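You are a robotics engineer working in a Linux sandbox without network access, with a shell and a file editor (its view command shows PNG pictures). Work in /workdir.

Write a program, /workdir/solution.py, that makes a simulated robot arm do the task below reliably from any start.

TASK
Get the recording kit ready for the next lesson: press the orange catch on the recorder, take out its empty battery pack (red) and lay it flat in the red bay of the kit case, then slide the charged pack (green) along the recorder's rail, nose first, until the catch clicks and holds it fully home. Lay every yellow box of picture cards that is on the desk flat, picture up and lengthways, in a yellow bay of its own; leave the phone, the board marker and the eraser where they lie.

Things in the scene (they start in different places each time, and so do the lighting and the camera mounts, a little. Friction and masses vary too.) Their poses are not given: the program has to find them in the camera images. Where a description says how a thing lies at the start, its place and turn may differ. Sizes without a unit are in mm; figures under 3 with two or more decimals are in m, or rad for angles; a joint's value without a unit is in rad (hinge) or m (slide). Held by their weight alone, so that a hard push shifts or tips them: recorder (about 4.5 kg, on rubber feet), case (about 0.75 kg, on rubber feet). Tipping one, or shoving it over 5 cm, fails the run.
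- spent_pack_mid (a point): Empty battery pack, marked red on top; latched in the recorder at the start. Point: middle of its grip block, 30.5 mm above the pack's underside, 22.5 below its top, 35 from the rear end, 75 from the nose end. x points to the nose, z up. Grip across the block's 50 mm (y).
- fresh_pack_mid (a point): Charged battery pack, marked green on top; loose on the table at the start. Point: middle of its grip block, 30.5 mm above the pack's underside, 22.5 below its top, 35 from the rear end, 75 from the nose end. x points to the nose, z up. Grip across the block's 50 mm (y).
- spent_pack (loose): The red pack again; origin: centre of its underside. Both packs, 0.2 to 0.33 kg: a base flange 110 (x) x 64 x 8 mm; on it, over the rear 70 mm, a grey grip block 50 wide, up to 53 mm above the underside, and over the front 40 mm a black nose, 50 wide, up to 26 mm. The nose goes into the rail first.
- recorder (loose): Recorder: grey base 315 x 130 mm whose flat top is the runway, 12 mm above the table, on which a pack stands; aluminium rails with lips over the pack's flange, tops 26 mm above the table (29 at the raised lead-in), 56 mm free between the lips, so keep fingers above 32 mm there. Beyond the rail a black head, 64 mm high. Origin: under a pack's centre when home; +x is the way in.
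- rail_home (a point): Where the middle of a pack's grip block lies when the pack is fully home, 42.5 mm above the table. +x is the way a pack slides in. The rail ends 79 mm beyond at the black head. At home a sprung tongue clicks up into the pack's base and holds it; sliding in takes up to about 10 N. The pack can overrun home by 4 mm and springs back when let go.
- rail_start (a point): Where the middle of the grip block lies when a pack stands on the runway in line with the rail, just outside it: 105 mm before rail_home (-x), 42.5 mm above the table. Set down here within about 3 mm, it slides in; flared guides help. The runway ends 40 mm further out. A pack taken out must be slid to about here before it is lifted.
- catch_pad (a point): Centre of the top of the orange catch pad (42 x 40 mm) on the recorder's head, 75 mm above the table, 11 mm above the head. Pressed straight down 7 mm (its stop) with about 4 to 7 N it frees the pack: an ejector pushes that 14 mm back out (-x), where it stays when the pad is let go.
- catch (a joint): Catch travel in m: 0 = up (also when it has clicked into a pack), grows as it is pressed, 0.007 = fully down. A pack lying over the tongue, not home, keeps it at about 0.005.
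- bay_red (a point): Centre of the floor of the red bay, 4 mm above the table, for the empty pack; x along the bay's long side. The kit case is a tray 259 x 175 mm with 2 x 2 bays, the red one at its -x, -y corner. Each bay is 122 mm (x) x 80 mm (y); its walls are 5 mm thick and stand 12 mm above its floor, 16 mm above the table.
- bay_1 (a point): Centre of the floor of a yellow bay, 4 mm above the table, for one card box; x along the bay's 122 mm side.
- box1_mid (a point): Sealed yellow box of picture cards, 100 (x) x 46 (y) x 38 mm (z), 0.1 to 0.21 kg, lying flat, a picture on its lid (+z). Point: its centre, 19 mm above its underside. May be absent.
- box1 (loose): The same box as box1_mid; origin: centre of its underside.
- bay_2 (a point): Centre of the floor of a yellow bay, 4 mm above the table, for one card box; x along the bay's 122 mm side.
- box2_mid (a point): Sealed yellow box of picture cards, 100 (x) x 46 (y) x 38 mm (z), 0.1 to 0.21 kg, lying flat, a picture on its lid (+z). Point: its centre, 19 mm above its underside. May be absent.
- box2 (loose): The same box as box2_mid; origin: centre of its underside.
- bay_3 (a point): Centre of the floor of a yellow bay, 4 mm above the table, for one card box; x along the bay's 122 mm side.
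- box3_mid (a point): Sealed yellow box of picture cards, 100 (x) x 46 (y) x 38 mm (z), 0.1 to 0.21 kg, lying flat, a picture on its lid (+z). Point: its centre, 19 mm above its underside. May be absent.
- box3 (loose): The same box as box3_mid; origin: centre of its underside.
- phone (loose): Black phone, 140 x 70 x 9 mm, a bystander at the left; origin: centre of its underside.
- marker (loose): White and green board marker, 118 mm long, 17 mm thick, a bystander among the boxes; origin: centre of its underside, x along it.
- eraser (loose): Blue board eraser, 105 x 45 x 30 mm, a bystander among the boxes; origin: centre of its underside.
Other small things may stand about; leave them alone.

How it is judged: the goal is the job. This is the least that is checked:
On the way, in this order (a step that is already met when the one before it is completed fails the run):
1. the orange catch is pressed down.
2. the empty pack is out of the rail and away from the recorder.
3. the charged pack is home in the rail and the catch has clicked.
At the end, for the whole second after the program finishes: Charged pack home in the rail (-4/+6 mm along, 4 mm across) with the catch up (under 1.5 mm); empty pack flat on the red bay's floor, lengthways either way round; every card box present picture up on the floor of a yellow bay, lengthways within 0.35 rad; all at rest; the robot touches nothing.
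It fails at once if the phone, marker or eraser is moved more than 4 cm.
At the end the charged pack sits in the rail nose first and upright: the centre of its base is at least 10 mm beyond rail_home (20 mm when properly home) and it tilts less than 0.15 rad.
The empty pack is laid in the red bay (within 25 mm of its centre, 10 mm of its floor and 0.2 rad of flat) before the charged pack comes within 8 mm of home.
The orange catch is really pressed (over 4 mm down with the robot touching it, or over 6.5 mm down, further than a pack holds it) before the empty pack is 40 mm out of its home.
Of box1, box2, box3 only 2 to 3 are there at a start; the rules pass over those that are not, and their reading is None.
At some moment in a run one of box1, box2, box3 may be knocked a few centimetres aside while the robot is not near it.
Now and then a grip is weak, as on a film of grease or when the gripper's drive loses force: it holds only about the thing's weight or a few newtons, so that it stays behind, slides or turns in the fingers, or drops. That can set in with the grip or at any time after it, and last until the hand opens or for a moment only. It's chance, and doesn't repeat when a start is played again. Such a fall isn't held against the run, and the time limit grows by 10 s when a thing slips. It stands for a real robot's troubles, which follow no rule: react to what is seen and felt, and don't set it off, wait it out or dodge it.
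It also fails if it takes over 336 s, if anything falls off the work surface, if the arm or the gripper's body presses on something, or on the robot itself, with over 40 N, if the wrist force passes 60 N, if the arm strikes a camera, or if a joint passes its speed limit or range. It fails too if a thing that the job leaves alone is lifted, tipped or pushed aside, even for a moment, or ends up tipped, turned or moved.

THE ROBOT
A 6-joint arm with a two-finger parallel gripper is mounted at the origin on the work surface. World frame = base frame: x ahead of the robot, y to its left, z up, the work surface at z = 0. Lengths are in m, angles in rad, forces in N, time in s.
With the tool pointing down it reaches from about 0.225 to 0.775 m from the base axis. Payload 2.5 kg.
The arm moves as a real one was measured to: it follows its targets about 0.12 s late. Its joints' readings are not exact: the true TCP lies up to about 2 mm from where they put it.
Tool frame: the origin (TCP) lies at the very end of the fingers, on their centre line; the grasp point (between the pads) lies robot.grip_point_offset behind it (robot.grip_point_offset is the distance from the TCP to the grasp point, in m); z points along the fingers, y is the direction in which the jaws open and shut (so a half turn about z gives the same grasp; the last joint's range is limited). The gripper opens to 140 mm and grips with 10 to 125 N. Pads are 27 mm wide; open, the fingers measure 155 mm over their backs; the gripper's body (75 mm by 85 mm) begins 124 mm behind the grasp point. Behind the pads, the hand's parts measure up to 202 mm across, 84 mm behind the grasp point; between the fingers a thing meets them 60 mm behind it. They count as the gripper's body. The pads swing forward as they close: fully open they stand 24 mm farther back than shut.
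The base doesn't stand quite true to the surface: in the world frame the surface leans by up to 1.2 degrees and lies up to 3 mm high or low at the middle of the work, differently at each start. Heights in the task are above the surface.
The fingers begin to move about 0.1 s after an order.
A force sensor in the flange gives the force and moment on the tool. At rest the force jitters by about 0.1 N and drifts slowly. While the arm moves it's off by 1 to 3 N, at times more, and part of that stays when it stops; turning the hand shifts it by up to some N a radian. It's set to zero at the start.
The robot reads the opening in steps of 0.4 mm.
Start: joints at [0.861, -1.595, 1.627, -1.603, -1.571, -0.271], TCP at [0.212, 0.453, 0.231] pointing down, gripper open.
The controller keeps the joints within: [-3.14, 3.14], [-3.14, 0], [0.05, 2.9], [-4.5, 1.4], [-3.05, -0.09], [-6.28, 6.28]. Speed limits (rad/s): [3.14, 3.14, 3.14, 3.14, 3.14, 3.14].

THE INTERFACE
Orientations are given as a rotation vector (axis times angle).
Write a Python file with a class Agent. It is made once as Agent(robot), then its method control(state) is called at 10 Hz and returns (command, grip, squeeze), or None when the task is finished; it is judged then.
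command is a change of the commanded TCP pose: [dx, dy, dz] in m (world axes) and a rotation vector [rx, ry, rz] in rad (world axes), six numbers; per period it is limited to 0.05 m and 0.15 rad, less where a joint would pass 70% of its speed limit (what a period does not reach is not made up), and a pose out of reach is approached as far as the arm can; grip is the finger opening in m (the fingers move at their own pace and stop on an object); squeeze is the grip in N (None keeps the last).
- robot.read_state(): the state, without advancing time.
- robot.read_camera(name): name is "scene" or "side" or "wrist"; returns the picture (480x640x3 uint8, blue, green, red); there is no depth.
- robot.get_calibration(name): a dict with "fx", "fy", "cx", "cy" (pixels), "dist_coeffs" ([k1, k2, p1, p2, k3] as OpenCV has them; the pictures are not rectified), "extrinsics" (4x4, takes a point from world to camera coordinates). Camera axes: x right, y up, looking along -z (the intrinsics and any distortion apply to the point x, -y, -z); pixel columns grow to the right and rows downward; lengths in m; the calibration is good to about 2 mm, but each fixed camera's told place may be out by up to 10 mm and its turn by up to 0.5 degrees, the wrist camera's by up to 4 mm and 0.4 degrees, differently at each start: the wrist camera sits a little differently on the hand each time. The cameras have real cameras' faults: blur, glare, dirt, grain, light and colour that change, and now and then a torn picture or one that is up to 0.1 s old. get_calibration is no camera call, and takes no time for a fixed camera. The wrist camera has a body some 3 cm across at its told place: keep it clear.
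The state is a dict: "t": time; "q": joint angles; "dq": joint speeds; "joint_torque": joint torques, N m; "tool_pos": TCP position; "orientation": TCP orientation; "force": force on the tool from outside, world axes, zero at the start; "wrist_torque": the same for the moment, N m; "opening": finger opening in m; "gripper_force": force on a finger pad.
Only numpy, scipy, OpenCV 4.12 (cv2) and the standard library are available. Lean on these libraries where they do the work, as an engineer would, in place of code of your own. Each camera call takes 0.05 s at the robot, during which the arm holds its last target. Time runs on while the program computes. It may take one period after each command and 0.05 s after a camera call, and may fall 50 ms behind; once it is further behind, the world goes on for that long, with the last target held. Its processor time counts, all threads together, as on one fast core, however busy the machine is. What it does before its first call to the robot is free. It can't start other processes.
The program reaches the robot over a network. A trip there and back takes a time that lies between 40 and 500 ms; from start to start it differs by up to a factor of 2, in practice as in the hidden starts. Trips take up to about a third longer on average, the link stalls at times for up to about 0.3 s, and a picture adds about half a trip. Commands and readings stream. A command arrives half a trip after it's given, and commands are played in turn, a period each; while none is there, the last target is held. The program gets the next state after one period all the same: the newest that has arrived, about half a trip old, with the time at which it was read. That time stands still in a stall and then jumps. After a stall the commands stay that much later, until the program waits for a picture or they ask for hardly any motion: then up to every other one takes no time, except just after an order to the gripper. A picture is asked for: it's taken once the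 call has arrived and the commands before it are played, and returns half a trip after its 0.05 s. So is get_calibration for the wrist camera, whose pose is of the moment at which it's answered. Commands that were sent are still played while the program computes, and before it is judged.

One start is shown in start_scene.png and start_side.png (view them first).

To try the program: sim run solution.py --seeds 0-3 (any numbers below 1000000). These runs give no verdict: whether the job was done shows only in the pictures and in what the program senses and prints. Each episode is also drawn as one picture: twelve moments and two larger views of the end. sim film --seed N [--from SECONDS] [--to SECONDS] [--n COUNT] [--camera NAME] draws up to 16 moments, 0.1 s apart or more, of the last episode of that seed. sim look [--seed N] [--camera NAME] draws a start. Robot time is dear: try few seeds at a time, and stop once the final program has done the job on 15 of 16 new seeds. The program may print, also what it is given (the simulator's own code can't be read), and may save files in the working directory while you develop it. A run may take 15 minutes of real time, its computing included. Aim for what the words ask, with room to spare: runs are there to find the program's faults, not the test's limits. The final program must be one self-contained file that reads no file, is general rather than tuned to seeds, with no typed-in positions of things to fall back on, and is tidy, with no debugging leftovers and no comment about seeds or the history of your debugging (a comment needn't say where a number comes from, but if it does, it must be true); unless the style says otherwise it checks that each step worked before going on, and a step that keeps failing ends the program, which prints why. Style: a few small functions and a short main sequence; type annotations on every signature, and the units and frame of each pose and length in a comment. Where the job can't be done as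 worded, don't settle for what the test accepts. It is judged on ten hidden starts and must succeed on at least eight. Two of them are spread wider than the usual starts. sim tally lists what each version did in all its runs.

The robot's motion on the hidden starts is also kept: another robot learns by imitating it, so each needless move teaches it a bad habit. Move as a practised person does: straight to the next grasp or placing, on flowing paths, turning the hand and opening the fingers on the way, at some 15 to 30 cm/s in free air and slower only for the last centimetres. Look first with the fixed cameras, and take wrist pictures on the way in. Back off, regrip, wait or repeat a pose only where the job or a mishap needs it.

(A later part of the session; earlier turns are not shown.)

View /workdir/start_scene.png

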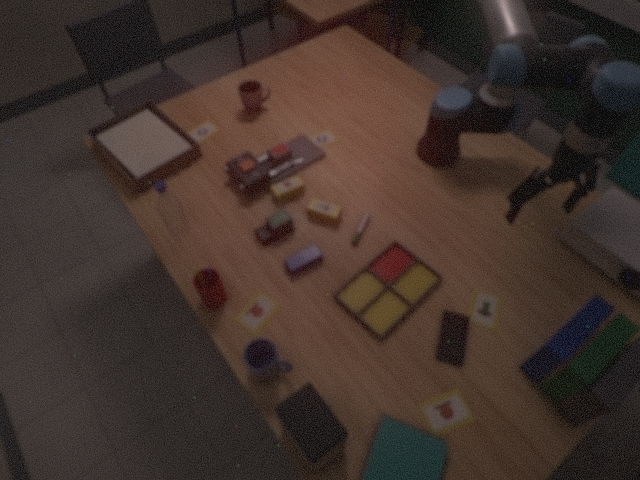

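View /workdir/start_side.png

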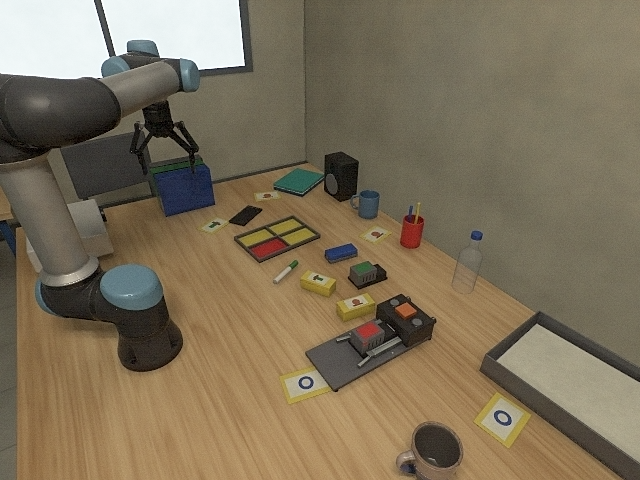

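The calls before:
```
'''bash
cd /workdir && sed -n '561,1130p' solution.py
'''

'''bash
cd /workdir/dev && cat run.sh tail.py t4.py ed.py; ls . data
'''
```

```text

    def room(self, hand: Array, opening: float, ignored: Thing) -> float:
        """Least gap (m) between the backs of the fingers and other things; hand in the table frame."""
        backs = np.array([(x, side * (opening / 2 + y), z) for x in (-0.0135, 0, 0.0135)
                          for side in (1, -1) for y, z in FINGER_BACK])
        gaps = []
        for thing in self.others(ignored):
            local = apply(relative(thing.pose, hand), backs)[:, None]
            gaps.append(np.maximum(thing.model.low - local, local - thing.model.high).max(2).min())
        return float(min(gaps))

    def clearing(self, ignored: Thing) -> tuple[Array, float]:
        """The freest spot (m, table frame) between recorder and case, and a hand heading (rad)
        across the arm at which there is room to lean the hand back over that spot."""
        spots = level_grid((self.case.centre() + self.recorder.centre()) / 2, 8, 0.02).reshape(-1, 3)
        spots = np.repeat(spots[abs(np.hypot(*spots.T[:2]) - 0.5) < 0.14], 2, axis=0)
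        yaws = np.arctan2(spots[:, 1], spots[:, 0]) + np.resize([1, -1], len(spots)) * np.pi / 2
        behind = spots - 0.08 * np.c_[np.cos(yaws), np.sin(yaws), 0 * yaws]
        crowding = sum((3 * thing.covers(spots, margin) + thing.covers(behind, margin)) / margin ** 2
                       for thing in self.others(ignored) for margin in (0.02, 0.04, 0.06, 0.08, 0.1))
        return spots[crowding.argmin()], yaws[crowding.argmin()]

    def rail_depth(self, pack: Thing) -> float:
        """How far (m) a pack is beyond home along the rail; -inf if it isn't lined up with it."""
        local = relative(self.recorder.pose @ HOME, pack.pose)
        x, y, z = local[:3, 3]
        lined_up = -0.14 < x < 0.01 and abs(y) < 0.006 and abs(z) < 0.008 and local[0, 0] > 0.99
        return float(x) if lined_up and tilt(local) < 0.2 else -np.inf

    def in_bay(self, thing: Thing, bay: Array) -> bool:
        """Whether the thing lies flat, upright and lengthways in a bay (pose in the case frame)."""
        local = relative(self.case.pose @ bay, thing.pose)
        inside = abs(apply(local, thing.model.corners)[:, :2]) < BAY_SIZE / 2 + 0.002
        return bool(inside.all() and tilt(local) < 0.08 and abs(local[1, 0]) < 0.25 and local[2, 3] < 0.005)

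    def stowed(self, thing: Thing) -> bool:
        """Whether a box or the empty pack lies properly in a bay of its colour."""
        return any(self.in_bay(thing, bay) for bay in (YELLOW_BAYS if thing.model is BOX else [RED_BAY]))

    def latched(self, pack: Thing) -> bool:
        """Whether a pack that has been let go stays home; the ejector pushes out one that is loose."""
        return self.rail_depth(pack) > -0.004

    def best_fit(self, thing: Thing, guesses: Sequence[Array], shot: Shot, freedom: Array) -> Thing:
        """A copy of the thing, fitted to the picture from whichever pose (table frame) does best."""
        return max((Thing(thing.name, thing.model, guess) for guess in guesses),
                   key=lambda trial: self.eyes.measure(trial, shot, self.others(thing), freedom))

    def update(self, thing: Thing, shot: Shot, radius: float) -> bool:
        """Find an upright thing within `radius` m of where it should stand; True if it is there."""
        others = self.others(thing)
        score, pose = 1.0, thing.pose
        if radius > 0 and self.rail_depth(thing) > IN_RAIL:
            score, pose = match(thing.model, [pose], radius, [self.eyes.wrist_view(shot)], others)
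        elif radius > 0:
            score, pose = search(thing.model, pose, radius, [self.eyes.wrist_view(shot)], others)
        if score < 0.5:
            return False
        nudges = NUDGES if radius > 0 or thing is self.case else NUDGES[:1]
        trial = self.best_fit(thing, [pose @ pose_of(*nudge) for nudge in nudges], shot, STANDING)
        if self.eyes.measure(trial, shot, others, STANDING, learn=thing.model in LANDMARKS) < FAIR_SHARE:
            return False
        thing.pose = trial.pose
        if self.rail_depth(thing) > IN_RAIL:
            thing.pose = self.recorder.pose @ HOME @ pose_of(self.rail_depth(thing))
        return True

    def update_neighbours(self, thing: Thing, shot: Shot) -> None:
        """Measure again what lies close to the thing."""
        for other in self.others(thing):
            if other.model in (BOX, ERASER) and other.covers(thing.centre(), 0.09):
                self.update(other, shot, 0.025)
        if self.case.covers(thing.centre(), 0.0):
            self.update(self.case, shot, 0.0)

    def update_held(self, thing: Thing, shot: Shot) -> bool:
        """See whether and how the thing has slipped between the fingers; False if that's unclear."""
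        others = self.others(thing)
        share = self.eyes.measure(thing, shot, others, HELD)
        for freedom, pitches in ((SLID, [0.0]), (TURNED, [-0.45, -0.15, 0.15, 0.45])):  # rad
            if share > 0.75:
                break
            guesses = [thing.pose @ pose_of(x, 0, z, pitch=pitch)
                       for x in np.arange(-0.04, 0.041, 0.008) for z in (0, -0.011) for pitch in pitches]
            best = self.best_fit(thing, guesses, shot, freedom)
            slipped = self.eyes.measure(best, shot, others, freedom)
            if slipped > max(share + 0.12, FAIR_SHARE):
                thing.pose, share = best.pose, slipped
        return share > FAIR_SHARE

    def level(self, thing: Thing) -> Array:
        """The thing's pose (table frame) if it stood upright on the floor beneath it."""
        return pose_of(*thing.pose[:2, 3], self.floor(thing.centre()), heading(thing.pose))

    def update_fallen(self, thing: Thing, shots: Sequence[Shot], radius: float) -> bool:
        """Find a thing that may have tumbled, about `radius` m round where it was; True if found."""
        def support(trial: Thing) -> float:
            nearness = 1 / (1 + (np.hypot(*(trial.centre() - last)[:2]) / 0.12) ** 2)
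            return nearness * np.mean([evidence(trial, view, others) for view in views])

        views, last = [self.eyes.wrist_view(shot) for shot in shots], thing.centre()
        others, model = self.others(thing), thing.model
        spots = level_grid(last, int(radius / 0.06), 0.06).reshape(-1, 3)
        guesses = [model.resting(rest, spot, self.floor(spot)) for spot in spots for rest in RESTS]
        guesses += [model.resting(RESTS[0], apply(below.pose, below.model.mark), below.corners()[:, 2].max())
                    for below in others if below.covers(last, radius)]
        trials = [Thing(thing.name, model, search(model, guess, 0.035, views[-1:], others)[1])
                  for guess in guesses]
        trials.sort(key=support, reverse=True)
        best = 0.0
        for trial in [*trials[:16], Thing(thing.name, model, thing.pose)]:
            share = [self.eyes.measure(trial, shots[-1], others, FALLEN) for _ in range(3)][-1]
            merit = share * support(trial)
            if share > FAIR_SHARE and merit > max(best, 1.0) and trial.corners()[:, 2].min() > -0.007:
                best, thing.pose = merit, trial.pose
        if best and tilt(thing.pose) < 0.2:
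            level = Thing(thing.name, model, self.level(thing))
            share = [self.eyes.measure(level, shots[-1], others, STANDING) for _ in range(2)][-1]
            if share * support(level) > 0.78 * best:
                thing.pose, thing.upset = level.pose, False
        return best > 0


# ---------------------------------------------------------------- the arm

Steps = Generator[tuple[Array, float, float], None, Any]  # yields one command per period


def hand_pose(state: dict) -> Array:
    """Pose (m, world frame) of the hand frame in a robot state."""
    pose = pose_of(*state["tool_pos"])
    pose[:3, :3] = Rotation.from_rotvec(state["orientation"]).as_matrix() * [1, -1, -1]
    return pose


def raised(pose: Array, height: float) -> Array:
    """The pose (table frame) so many m higher."""
    return pose_of(z=height) @ pose


class Arm:
    """Smooth motion through hand poses given in the table frame."""

    def __init__(self, robot: Any, state: dict) -> None:
        self.robot, self.state = robot, state
        self.eyes = Eyes(robot, hand_pose(state))
        self.target = coordinates(hand_pose(state))  # m and rad, world frame; yaw is not wrapped
        self.opening, self.squeeze = WIDE_OPEN, FIRM  # m and N, as ordered
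        self.give = np.zeros(3)  # m, world axes: how far the present path is shifted to ease a contact

    def aim(self) -> Array:
        """The commanded hand pose, m in the table frame."""
        return relative(self.eyes.table(), pose_of(*self.target))

    def hand(self) -> Array:
        """The measured hand pose, m in the table frame."""
        return relative(self.eyes.table(), hand_pose(self.state))

    def turn_to(self, pose: Array) -> float:
        """The least turn (rad) to the pose's heading that keeps the last joint in range."""
        yaws = heading(pose) + 2 * np.pi * np.array([-1, 0, 1])
        return float(min(yaws[abs(yaws) < YAW_RANGE] - self.target[3], key=abs))

    def pushed(self, direction: Array, limit: float) -> Callable[[], bool]:
        """A test for whether the force along a direction has grown by `limit` N from now."""
        before = self.state["force"]
        return lambda: (self.state["force"] - before) @ direction > limit

    def follow(self, path: Sequence[Array], stop: Callable[[], bool] = bool) -> Steps:
        """Command one set of coordinates (m, rad, world frame) per period; False if stopped."""
        self.give[:] = 0
        for point in path:
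            if stop():
                return False
            point = point + np.r_[self.give, 0, 0, 0]
            turn = pose_of(*point)[:3, :3] @ pose_of(*self.target)[:3, :3].T
            command = np.r_[point[:3] - self.target[:3], Rotation.from_matrix(turn).as_rotvec()]
            self.target = point
            yield command, self.opening, self.squeeze
        return True

    def wait(self, duration: float, stop: Callable[[], bool] = bool) -> Steps:
        """Hold the target for `duration` s; False if stopped sooner."""
        return (yield from self.follow([self.target] * round(duration / PERIOD), stop))

    def move(self, *legs: tuple[Array, float], stop: Callable[[], bool] = bool) -> Steps:
        """Pass through (pose in the table frame, speed in m/s) legs, rounding off the corners."""
        points, times = [self.target], [0.0]
        for pose, speed in legs:
            point = coordinates(self.eyes.table() @ pose)
            point[3] = self.target[3] + self.turn_to(self.eyes.table() @ pose)
            way, turn = np.linalg.norm((point - points[-1]).reshape(2, 3), axis=1)
            times.append(times[-1] + max(way / speed, turn / TURN_SPEED, 1e-3))
            points.append(point)
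        lags, weights = np.linspace(0, BLEND, 25), np.hanning(25)
        ticks = np.arange(PERIOD, times[-1] + BLEND + 0.7 * PERIOD, PERIOD)
        line = make_interp_spline(times, points, k=1)(np.clip(ticks[:, None] - lags, 0, times[-1]))
        return (yield from self.follow([*np.average(line, 1, weights)[:-1], points[-1]], stop))

    def arc(self, goal: Array, height: float) -> list[tuple[Array, float]]:
        """Legs to a pose (table frame) that cross over with the TCP at least `height` m up."""
        start = self.aim()
        return [(raised(start, max(0, height - start[2, 3])), LIFT_SPEED),
                (raised(goal, max(0, height - goal[2, 3])), FREE_SPEED), (goal, LIFT_SPEED)]

    def back_off(self) -> Steps:
        """Cancel a descent at once: raise the target to the height at which the hand last was."""
        rise = np.clip(self.state["tool_pos"][2] - self.target[2], 0, 0.04)  # m
        yield from self.follow([self.target + [0, 0, rise, 0, 0, 0]])

    def shoot(self) -> Steps:
        """Let the hand come to rest and return a wrist picture."""
        yield from self.wait(0.3)
        image, state = self.robot.read_camera("wrist"), self.robot.read_state()
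        self.state = state
        if np.linalg.norm(state["tool_pos"] - self.target[:3]) > 0.008 and abs(state["dq"]).max() < 0.015:
            self.target = np.r_[state["tool_pos"], self.target[3:]]  # the target was out of reach
        return Shot(image, hand_pose(state), state["opening"])


# ---------------------------------------------------------------- handling things

class Grasp(NamedTuple):
    """A way to hold a thing."""
    hand: Array  # pose, m, in the thing's frame
    width: float  # m between the pads


def grasps(model: Model) -> list[tuple[float, Grasp]]:
    """Grasps from above, each with a cost; the cheapest is over the centre of mass."""
    if model is BOX:
        ways = [(60 * abs(x), pose_of(x, 0, 0.019), 0.046) for x in (0, 0.012, -0.012, 0.025, -0.025)]
        ways.append((4.0, pose_of(0, 0, 0.010, np.pi / 2), 0.1))
    else:
        ways = [(60 * abs(x), pose_of(x - 0.01, 0, 0.026), 0.05) for x in (0, 0.01, -0.012, -0.025)]
    flips = EITHER_WAY[:1] if model is FRESH_PACK else EITHER_WAY  # the camera has to face the rail
    return [(cost, Grasp(hand @ flip, width)) for cost, hand, width in ways for flip in flips]


def best_grasp(arm: Arm, desk: Desk, thing: Thing) -> Grasp:
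    """The grasp that leaves the fingers room and needs the least turning."""
    def cost(choice: tuple[float, Grasp]) -> float:
        hand = thing.pose @ choice[1].hand
        room = desk.room(hand, choice[1].width + FINGER_PLAY, thing)
        return choice[0] + abs(arm.turn_to(hand)) + 1500 * max(0.0, 0.003 - room)

    return min(grasps(thing.model), key=cost)[1]


def approach(arm: Arm, desk: Desk, hand: Array, opening: float) -> Steps:
    """Go over everything to a pose (table frame), set the opening (m) on the way, take a picture."""
    def open_when_clear() -> bool:
        if arm.aim()[2, 3] > min(height, hand[2, 3]) - 0.01:
            arm.opening = opening
        return False

    height = desk.ceiling(arm.aim()[:3, 3], hand[:3, 3], 0.06, None) + CLEARANCE
    yield from arm.move(*arm.arc(hand, height), stop=open_when_clear)
    return (yield from arm.shoot())


def sight(arm: Arm, desk: Desk, thing: Thing, shot: Shot) -> Steps:
    """Measure the recorder or the case, trying new pictures and a wider search if need be."""
    for radius in (0.0 if thing.model is RECORDER else 0.03, 0.03, 0.06, 0.15):  # m
        if desk.update(thing, shot, radius):
            return
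        shot = (yield from arm.shoot())._replace(held=shot.held)
    raise StepFailed(f"the wrist camera doesn't show the {thing.name}")


def hunt(arm: Arm, desk: Desk, thing: Thing) -> Steps:
    """Look from higher up for a thing that fell or has moved; from two sides if it has tumbled."""
    for attempt in range(TRIES):
        above = pose_of(*thing.centre()[:2], SURVEY_HEIGHT, arm.target[3] + 0.4 * attempt) @ pose_of(-0.03)
        shots = [(yield from approach(arm, desk, above, WIDE_OPEN))]
        desk.update_neighbours(thing, shots[0])
        if desk.update_fallen(thing, shots, 0.15 if attempt else 0.09):
            if not thing.upset:
                return
            along = min((pose_of(*thing.centre()[:2], SURVEY_HEIGHT, heading(thing.pose)) @ flip
                         for flip in EITHER_WAY), key=lambda pose: abs(arm.turn_to(pose)))
            seen_from = relative(along, arm.eyes.wrist_camera(shots[0].hand))[1, 3]
            beyond = along @ pose_of(-0.07, 0.015 - np.copysign(0.1, seen_from))
            shots.append((yield from approach(arm, desk, beyond, WIDE_OPEN)))
            if desk.update_fallen(thing, shots, 0.03):
                return
        found = sightings(thing.model, arm.eyes.fixed_views(), desk.others(thing))
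        if found and found[0][0] > 0.4:
            thing.pose = found[0][1]
    raise StepFailed(f"the {thing.name} is nowhere to be seen")


def locate(arm: Arm, desk: Desk, thing: Thing) -> Steps:
    """Bring the open hand above the thing and measure it and its neighbours."""
    if not thing.upset:
        grasp = best_grasp(arm, desk, thing)
        hand = thing.pose @ grasp.hand
        hand[2, 3] = max(LOOK_HEIGHT, desk.ceiling(hand[:3, 3], hand[:3, 3], 0.06, None) + CLEARANCE)
        shot = yield from approach(arm, desk, hand, grasp.width + 2 * FINGER_PLAY)
        if np.isfinite(desk.rail_depth(thing)):
            yield from sight(arm, desk, desk.recorder, shot)
        thing.upset = not desk.update(thing, shot, 0.11 if thing.model is BOX else 0.06)
        desk.update_neighbours(thing, shot)
    if thing.upset:
        yield from hunt(arm, desk, thing)


def grip(arm: Arm, desk: Desk, thing: Thing, grasp: Grasp) -> Steps:
    """Lower the fingers round the thing and close them; True if they hold it."""
    hand = thing.pose @ grasp.hand
    arm.opening = grasp.width + FINGER_PLAY
    legs = [(hand @ pose_of(z=0.04), LIFT_SPEED), (hand, CAREFUL_SPEED if thing.upset else NEAR_SPEED)]
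    if thing.upset or np.linalg.norm((hand - arm.aim())[:2, 3]) > 0.02:
        legs[:1] = arm.arc(legs[0][0], desk.ceiling(arm.aim()[:3, 3], hand[:3, 3], 0.06, None) + CLEARANCE)
    if not (yield from arm.move(*legs, stop=arm.pushed(UP, BUMP))):
        yield from arm.back_off()
        thing.upset = True
        return False
    arm.opening, arm.squeeze = grasp.width - PINCH, FIRM if thing is desk.fresh else LIGHT
    yield from arm.wait(2.0, lambda: arm.state["gripper_force"] > 5 or arm.state["opening"] < grasp.width + 0.001)
    if -0.7 * PINCH < arm.state["opening"] - grasp.width < PINCH:
        return True
    yield from release(arm, grasp)
    return False


def lost(arm: Arm, thing: Thing, grasp: Grasp) -> bool:
    """Whether the fingers have shut on nothing; until then the thing's pose follows the hand."""
    if arm.state["opening"] < grasp.width - 0.7 * PINCH:
        thing.upset = True
        return True
    thing.pose = arm.hand() @ np.linalg.inv(grasp.hand)
    return False


def release(arm: Arm, grasp: Grasp, stop: Callable[[], bool] = bool) -> Steps:
    """Open the fingers just clear of the thing; False if `stop` comes true meanwhile."""
    arm.opening = grasp.width + FINGER_PLAY
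    calm = True
    for _ in range(3):
        yield from arm.wait(PERIOD)
        calm &= not stop()
    return calm


def carrying_legs(arm: Arm, desk: Desk, thing: Thing, grasp: Grasp, goal: Array) -> list[tuple[Array, float]]:
    """Legs that lift the held thing clear and bring it above its goal pose (table frame)."""
    height = desk.ceiling(thing.centre(), goal[:3, 3], 0.075, thing) + CLEARANCE
    hand = raised(goal, height - goal[2, 3]) @ grasp.hand
    return arm.arc(hand, hand[2, 3])


def lay(arm: Arm, thing: Thing, grasp: Grasp, goal: Array, *legs: tuple[Array, float]) -> Steps:
    """After the legs, lower the held thing to its goal pose (table frame) and let go.

    True if it stayed in the fingers and met nothing on the way down.
    """
    def mishap() -> bool:
        return lost(arm, thing, grasp) or bumped() and thing.pose[2, 3] > goal[2, 3] + 0.005

    bumped, hand = arm.pushed(UP, BUMP), raised(goal, 0.0015) @ grasp.hand
    arrived = yield from arm.move(*legs, (raised(hand, 0.022), NEAR_SPEED), (hand, SET_SPEED), stop=mishap)
    if not arrived:
        yield from arm.back_off()
    thing.upset = not ((yield from release(arm, grasp, mishap if arrived else bool)) and arrived)
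    if not thing.upset:
        thing.pose = goal
    return not thing.upset


def roll_over(arm: Arm, desk: Desk, thing: Thing) -> Steps:
    """Pick up a tumbled thing and set it down leaning, so that it tips a quarter turn upright."""
    ups = thing.pose[2, :3]  # how far each of its axes points up
    top = abs(ups).argmax()
    z, y = np.eye(3)[top] * np.sign(ups[top]), np.eye(3)[int(top == 0)]  # hand axes, own frame
    y = -y if np.cross(y, z)[2] < 0 else y  # the camera and the thing's top turn upwards together
    width = thing.model.size[0] if y[0] else grasps(thing.model)[0][1].width
    hand = pose_of(*[thing.model.mark[0] * abs(y[1]), 0, 0.019] - z * (tip_setback(width) + 0.003))
    hand[:3, :3] = np.c_[np.cross(y, z), y, z]
    grasp = Grasp(hand, width)
    if not (yield from grip(arm, desk, thing, grasp)):
        return
    spot, yaw = desk.clearing(thing)
    leaning = pose_of(yaw=yaw, pitch=-ROLL_LEAN) @ np.linalg.inv(hand)
    goal = thing.model.resting(leaning, spot, 0.003)
    over = raised(goal, desk.ceiling(thing.centre(), spot, 0.12, thing) + CLEARANCE) @ hand
    yield from lay(arm, thing, grasp, goal, *arm.arc(over, over[2, 3]))
    yield from arm.move((arm.aim() @ pose_of(0.03, 0, 0.03), LIFT_SPEED))
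    thing.upset = True


def handle(arm: Arm, desk: Desk, thing: Thing, done: Callable[[Thing], bool],
           deliver: Callable[[Arm, Desk, Thing, Grasp], Steps], located: bool = False) -> Steps:
    """Find, grip and deliver a thing, over again until it is felt or seen to be in its place."""
    for attempt in range(2 * TRIES):
        if attempt or not located:
            yield from locate(arm, desk, thing)
        if done(thing):
            return
        if tilt(thing.pose) > 0.8:
            yield from roll_over(arm, desk, thing)
            continue
        grasp, start, stood = best_grasp(arm, desk, thing), thing.centre(), not thing.upset
        if (yield from grip(arm, desk, thing, grasp)) and (yield from deliver(arm, desk, thing, grasp)):
            return
        if np.isfinite(desk.rail_depth(thing)) or stood and np.hypot(*(thing.centre() - start)[:2]) < 0.02:
            thing.pose, thing.upset = desk.level(thing), False  # it had no way to fall
    raise StepFailed(f"the {thing.name} could not be brought to its place")


def check_hold(arm: Arm, desk: Desk, pack: Thing, grasp: Grasp, below: Thing) -> Steps:
    """Measure the held pack and the thing below; returns the grasp as seen, or lets go and None."""
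    shot = yield from arm.shoot()
    if not lost(arm, pack, grasp):
        yield from sight(arm, desk, below, shot._replace(held=(pack,)))
        pack.pose = arm.hand() @ np.linalg.inv(grasp.hand)  # sighting refines the table frame
        if desk.update_held(pack, shot) or desk.update_held(pack, (yield from arm.shoot())):
            return Grasp(relative(pack.pose, arm.hand()), grasp.width)
        yield from arm.move((desk.level(pack) @ grasp.hand, SET_SPEED), stop=arm.pushed(UP, BUMP))
    pack.upset = True
    yield from release(arm, grasp)
    return None


# ---------------------------------------------------------------- the job

def bay_goal(arm: Arm, desk: Desk, bay: Array, grasp: Grasp) -> Array:
    """Pose (table frame) for the held thing in a bay (case frame), whichever way round is nearer."""
    return min((desk.case.pose @ bay @ flip for flip in EITHER_WAY),
               key=lambda goal: abs(arm.turn_to(goal @ grasp.hand)))


def eject(arm: Arm, desk: Desk) -> Steps:
    """Press the catch until the empty pack is seen to have sprung back; returns that pack."""
    recorder = desk.recorder
    shot = yield from approach(arm, desk, recorder.pose @ pose_of(0.04, 0, 0.125), 0.09)
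    yield from sight(arm, desk, recorder, shot)
    recorder.model = RECORDER
    spent = Thing("empty pack", SPENT_PACK, recorder.pose @ HOME @ pose_of(-EJECTION))
    desk.things.append(spent)
    for attempt in range(TRIES):
        pad = recorder.pose @ CATCH
        arm.opening = 0.0
        pushed = arm.pushed(UP, 4.5)
        yield from arm.move(*arm.arc(raised(pad, 0.009), pad[2, 3] + CLEARANCE),
                            (raised(pad, -CATCH_TRAVEL - 0.005), CAREFUL_SPEED),
                            stop=lambda: arm.hand()[2, 3] < pad[2, 3] + 0.009 and (arm.state["gripper_force"] > 1 or pushed()))
        pad[2, 3] = arm.hand()[2, 3]
        yield from arm.move((raised(pad, -CATCH_TRAVEL - 0.001 * attempt), SET_SPEED))
        yield from locate(arm, desk, spent)
        if desk.rail_depth(spent) < -EJECTION / 2:
            return spent
    raise StepFailed("pressing the catch doesn't free the empty pack")


def slide(arm: Arm, desk: Desk, pack: Thing, grasp: Grasp, *legs: tuple[Array, float]) -> Steps:
    """Take the held pack through (pose in the recorder frame, m/s) legs, giving way to the rail.

    False if the pack is lost or stuck.
    """
    def trouble() -> bool:
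        force = (arm.state["force"] - before) @ rail[:3, :3]  # N, along, across, up
        offset = relative(rail, arm.hand() @ np.linalg.inv(grasp.hand))[:3, 3]
        np.copyto(give[1:], offset[1:], where=(abs(force[1:]) > BUMP) & (abs(offset[1:]) < 0.008))
        arm.give = rail[:3, :3] @ give
        return lost(arm, pack, grasp) or abs(force[0]) > JAM

    rail, before, give = desk.recorder.pose @ HOME, arm.state["force"], np.zeros(3)
    return (yield from arm.move(*[(desk.recorder.pose @ pose @ grasp.hand, speed) for pose, speed in legs],
                                stop=trouble))


def stow_spent(arm: Arm, desk: Desk, pack: Thing, grasp: Grasp) -> Steps:
    """Slide the held pack out of the rail and lay it in the red bay; True if that went well."""
    while desk.rail_depth(pack) > ENTRY[0, 3] + 0.012:
        if not (yield from slide(arm, desk, pack, grasp, (ENTRY, SLIDE_SPEED))):
            yield from release(arm, grasp)
            return False
        if not (grasp := (yield from check_hold(arm, desk, pack, grasp, desk.recorder))):
            return False
    legs = carrying_legs(arm, desk, pack, grasp, bay_goal(arm, desk, RED_BAY, grasp))
    if not (yield from arm.move(*legs, stop=lambda: lost(arm, pack, grasp))):
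        return False
    if not (grasp := (yield from check_hold(arm, desk, pack, grasp, desk.case))):
        return False
    return (yield from lay(arm, pack, grasp, bay_goal(arm, desk, RED_BAY, grasp)))


def insert_fresh(arm: Arm, desk: Desk, pack: Thing, grasp: Grasp) -> Steps:
    """Set the held pack on the runway, slide it home and let go; only a look tells if it latched."""
    recorder, legs = desk.recorder, []
    if np.isinf(desk.rail_depth(pack)):
        carry = carrying_legs(arm, desk, pack, grasp, recorder.pose @ ENTRY)
        if not (yield from arm.move(*carry, stop=lambda: lost(arm, pack, grasp))):
            return False
        if not (grasp := (yield from check_hold(arm, desk, pack, grasp, recorder))):
            return False
        legs = [(raised(ENTRY, 0.022), NEAR_SPEED), (raised(ENTRY, 0.001), SET_SPEED)]
    legs += [(HOME @ pose_of(depth, 0, 0.0005), speed)
             for depth, speed in ((-0.095, SET_SPEED), (-0.02, SLIDE_SPEED), (OVERRUN, SET_SPEED))
             if depth > desk.rail_depth(pack)]
    if (yield from slide(arm, desk, pack, grasp, *legs)):
        pack.pose = recorder.pose @ HOME
        yield from arm.wait(PERIOD)
    else:
        yield from arm.back_off()
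    yield from release(arm, grasp)
    return False


def stow_box(arm: Arm, desk: Desk, box: Thing, grasp: Grasp) -> Steps:
    """Lay the held box in the nearest free yellow bay; True if that went well."""
    free = [bay for bay in YELLOW_BAYS if not any(other.covers((desk.case.pose @ bay)[:3, 3], 0.03)
                                                  for other in desk.boxes if other is not box)]
    bay = min(free, key=lambda bay: np.linalg.norm((desk.case.pose @ bay)[:3, 3] - box.centre()))
    goal = bay_goal(arm, desk, bay, grasp)
    return (yield from lay(arm, box, grasp, goal, *carrying_legs(arm, desk, box, grasp, goal)))


def stow(arm: Arm, desk: Desk, thing: Thing, located: bool = False) -> Steps:
    """Bring a box or the empty pack into its bay."""
    yield from handle(arm, desk, thing, desk.stowed, stow_box if thing.model is BOX else stow_spent, located)


def inspect_case(arm: Arm, desk: Desk, spent: Thing) -> Steps:
    """Withdraw to where the whole case is in view; returns what is not yet in its bay."""
    above = pose_of(*desk.case.centre()[:2], SURVEY_HEIGHT, arm.target[3]) @ pose_of(-0.085)
    shot = yield from approach(arm, desk, above, arm.opening)
    desk.update(desk.case, shot, 0.0)
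    unseen = [thing for thing in (spent, *desk.boxes) if not desk.update(thing, shot, 0.02)]
    if len(desk.boxes) < len(YELLOW_BAYS):
        desk.seek_third_box(arm.eyes.fixed_views())
    return [thing for thing in (spent, *desk.boxes) if thing in unseen or not desk.stowed(thing)]


def job(arm: Arm) -> Steps:
    """The main sequence."""
    arm.eyes.calibrate(Shot(arm.robot.read_camera("wrist"), hand_pose(arm.state), arm.state["opening"]))
    desk = Desk(arm.eyes)
    spent = yield from eject(arm, desk)
    yield from stow(arm, desk, spent, located=True)
    yield from handle(arm, desk, desk.fresh, desk.latched, insert_fresh)
    waiting = sorted(desk.boxes, key=lambda box: np.linalg.norm(box.centre() - desk.fresh.centre()))
    for _ in range(TRIES):
        for thing in waiting:
            yield from stow(arm, desk, thing)
        if not (waiting := (yield from inspect_case(arm, desk, spent))):
            return
    raise StepFailed(f"the {waiting[0].name} is not seen in its bay")


class Agent:
    """Plays the job, one command per control period."""

    def __init__(self, robot: Any) -> None:
        self.arm = Arm(robot, robot.read_state())
        self.steps = job(self.arm)

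    def control(self, state: dict) -> tuple[Array, float, float] | None:
        """The next (pose change in m and rad along world axes, opening in m, squeeze in N)."""
        self.arm.state = state
        try:
            return next(self.steps, None)
        except StepFailed as reason:
            print(f"Stopped: {reason}.")
            return None
```

```text
#!/bin/bash
cd /workdir; cat solution.py dev/tail.py $2 > dev/logged.py; sim run dev/logged.py --seeds $1 > /tmp/o.txt; grep -vE "KEY|^ *$|printed:" /tmp/o.txt | sed 's/(forces smoothed.*limit)//'
python3 - <<'P'
import re,os
for blk in re.split(r'(?m)^(?=seed \d+:)',open('/tmp/o.txt').read()):
    m=re.search(r'seed (\d+):.*?KEY (\d+)',blk,re.S)
    if m: os.rename(f'/workdir/data/k{m[2]}.pkl',f'/workdir/data/run{m[1]}.pkl')
P
python3 dev/claim.py

# ======== dev logging
import pickle as _pk, traceback as _tb
np.set_printoptions(precision=1,suppress=True,linewidth=200)
_L={'log':[],'meas':[],'txt':[],'shots':[],'fallen':[],'fixed':[]}; _A=[]
_M={id(v):k for k,v in list(globals().items()) if isinstance(v,Model)}
def _p(*a): _L['txt'].append(' '.join(map(str,(round(_A[0].arm.state['t'],1),)+a)))
def _ser(t): return (t.name,_M.get(id(t.model)),t.pose.copy())
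def _co(p):
    import warnings
    with warnings.catch_warnings():
        warnings.simplefilter('ignore'); return coordinates(p)*1e3
def _sid(shot):
    if not _L['shots'] or _L['shots'][-1][0] is not shot.image: _L['shots'].append(tuple(shot)[:3])
    return len(_L['shots'])-1
_sc=[0]; _se=search
def search(*a):
    r=_se(*a); _sc[0]=r[0]; return r
_m=Eyes.measure; _D=[]
def _measure(self,t,shot,others,fr,**k):
    b=_ser(t); e0=self.errors.copy(); r=_m(self,t,shot,others,fr,**k); f=[k for k in('FIXED','STANDING','HELD','FALLEN','SLID','TURNED') if globals()[k] is fr][0]
    if k or f=="HELD":
        _L['meas'].append((_sid(shot),b,_ser(t),[_ser(o) for o in others],f,e0,self.errors.copy(),r))
        _p('   meas',_sid(shot),t.name,f,'%.2f %.2f'%(_sc[0],r),_co(relative(b[2],t.pose)) if f=='HELD' else _co(t.pose)[:4],self.errors*1e3)
    return r
Eyes.measure=_measure
_u=Desk.update
def _update(self,t,shot,*a):
    _D[:]=[self]; r=_u(self,t,shot,*a)
    if not r: _p('   MISS',_sid(shot),t.name,round(_sc[0],2))
    return r
Desk.update=_update
_uf=Desk.update_fallen
def _update_f(self,t,shots,rad):
    b=_ser(t); shot=shots[-1]; r=_uf(self,t,shots,rad); _p('!FALLEN',_sid(shot),t.name,r,t.upset,_co(b[2]),_co(t.pose))
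    _L['fallen'].append((_sid(shot),b,_ser(t),[_ser(o) for o in self.others(t)],'FALLEN',self.eyes.errors.copy(),self.eyes.errors.copy(),r)); _dump(self.eyes); return r
Desk.update_fallen=_update_f
_fv=Eyes.fixed_views
def _fixed(self):
    v=_fv(self); _L['fixed'].append([np.uint8(x.image) for x in v]); return v
Eyes.fixed_views=_fixed
_ph=['']
def _wrap(n):
    f=globals()[n]
    def g(*a,**k):
        _ph.append(n); _p('>',n,*[x.name for x in a if isinstance(x,Thing)]); r=yield from f(*a,**k); _ph.pop()
        if (r is False and n!='insert_fresh') or (n=='check_hold' and r is None): _p('!FAIL',n)
        return r
    globals()[n]=g
for _n in 'eject hunt locate grip lay roll_over check_hold stow_spent insert_fresh stow_box release pull_out'.split():
    if _n in globals(): _wrap(_n)
_Ag=Agent
def _inject(ag,state,r): return r
class Agent(_Ag):
    def control(self,state):
        _A[:]=[self]
        try: r=_Ag.control(self,state)
        except Exception: r=None; print(_tb.format_exc())
        if r is not None: r=_inject(self,state,r)
        _L['log'].append((dict(state),self.arm.aim(),self.arm.hand(),self.arm.opening,_ph[-1]))
        if r is None or len(_L['log'])%100==0 and 0 or np.linalg.norm(state['force'])>40:
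            if r is None and _D:
                d=_D[0]; print('END home',_co(relative(d.recorder.pose@HOME,d.fresh.pose))[[0,1,3]],*[min((_co(relative(d.case.pose@b,t.pose)) for b in [RED_BAY]+YELLOW_BAYS),key=lambda c:np.hypot(*c[:2]))[[0,1,3]] for t in d.things if t.model in(BOX,SPENT_PACK)])
                print('\n'.join(x for x in _L['txt'] if '!' in x))
            _dump(self.arm.eyes)
        return r
_uh=Desk.update_held
def _update_h(self,t,shot):
    b=t.pose.copy(); r=_uh(self,t,shot)
    if not r or not np.allclose(b,t.pose): _p('!HELD',_sid(shot),t.name,r,_co(relative(b,t.pose)))
    return r
Desk.update_held=_update_h
def _dump(E):
    _L['lenses']=E.lenses; _L['mount']=E.mount
    k=int(abs(_L['lenses']['side']['extrinsics'][0,3])*1e9); print('KEY',k,flush=True)
    with open('/workdir/data/k%d.pkl'%k,'wb') as f: _pk.dump(_L,f)
from lib import *
def sets():
    for s in range(16):
        d=pickle.load(open(f'../data/start{s}.pkl','rb')); yield s,[d[c] for c in('scene','side')]
    for f in sorted(glob.glob('../data/run*.pkl')):
        L=pickle.load(open(f,'rb')); yield f[8:-4],list(zip(L['fixed'][0],[L['lenses'][c] for c in('scene','side')]))
for s,d in sets():
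    V=[View(np.float32(i),cv2.blur(np.float32(i),(3,3)),c,np.linalg.inv(c['extrinsics'])) for i,c in d]; T=[];out=''
    for n,m in [('case',CASE),('rec',LOADED_RECORDER),('fresh',FRESH_PACK),('er',ERASER)]+[('box',BOX)]*4:
        f=sightings(m,V,T)
        if not f: continue
        g=[a for a,p in f if np.linalg.norm((p-f[0][1])[:3,3])>.04]+[0]
        out+=f' {n} %.2f'%f[0][0]+('/%.2f'%g[0] if n!='box' else ''); T.append(Thing(n,m,f[0][1]))
    print(s,out)
class Ed:
    def __enter__(s): s.t=open('/workdir/solution.py').read(); return s
    def __exit__(s,*a):
        if a[0] is None: open('/workdir/solution.py','w').write(s.t)
    def r(s,a,b):
        assert s.t.count(a)==1,(s.t.count(a),a); s.t=s.t.replace(a,b)
    def span(s,a,b,new):
        i=s.t.index(a); j=s.t.index(b,i+1); s.t=s.t[:i]+new+s.t[j:]
.:
claim.py
ed.py
fallen.py
inj_drop.py
inj_slide.py
lib.py
logged.py
p1.py
peak.py
probe0.py
probe1.py
replay.py
run.sh
shots.py
show.py
t1.py
t2.py
t3.py
t4.py
t5.py
t6.py
t7.py
t8.py
tail.py
viz.py
ls: cannot access 'data': No such file or directory
```

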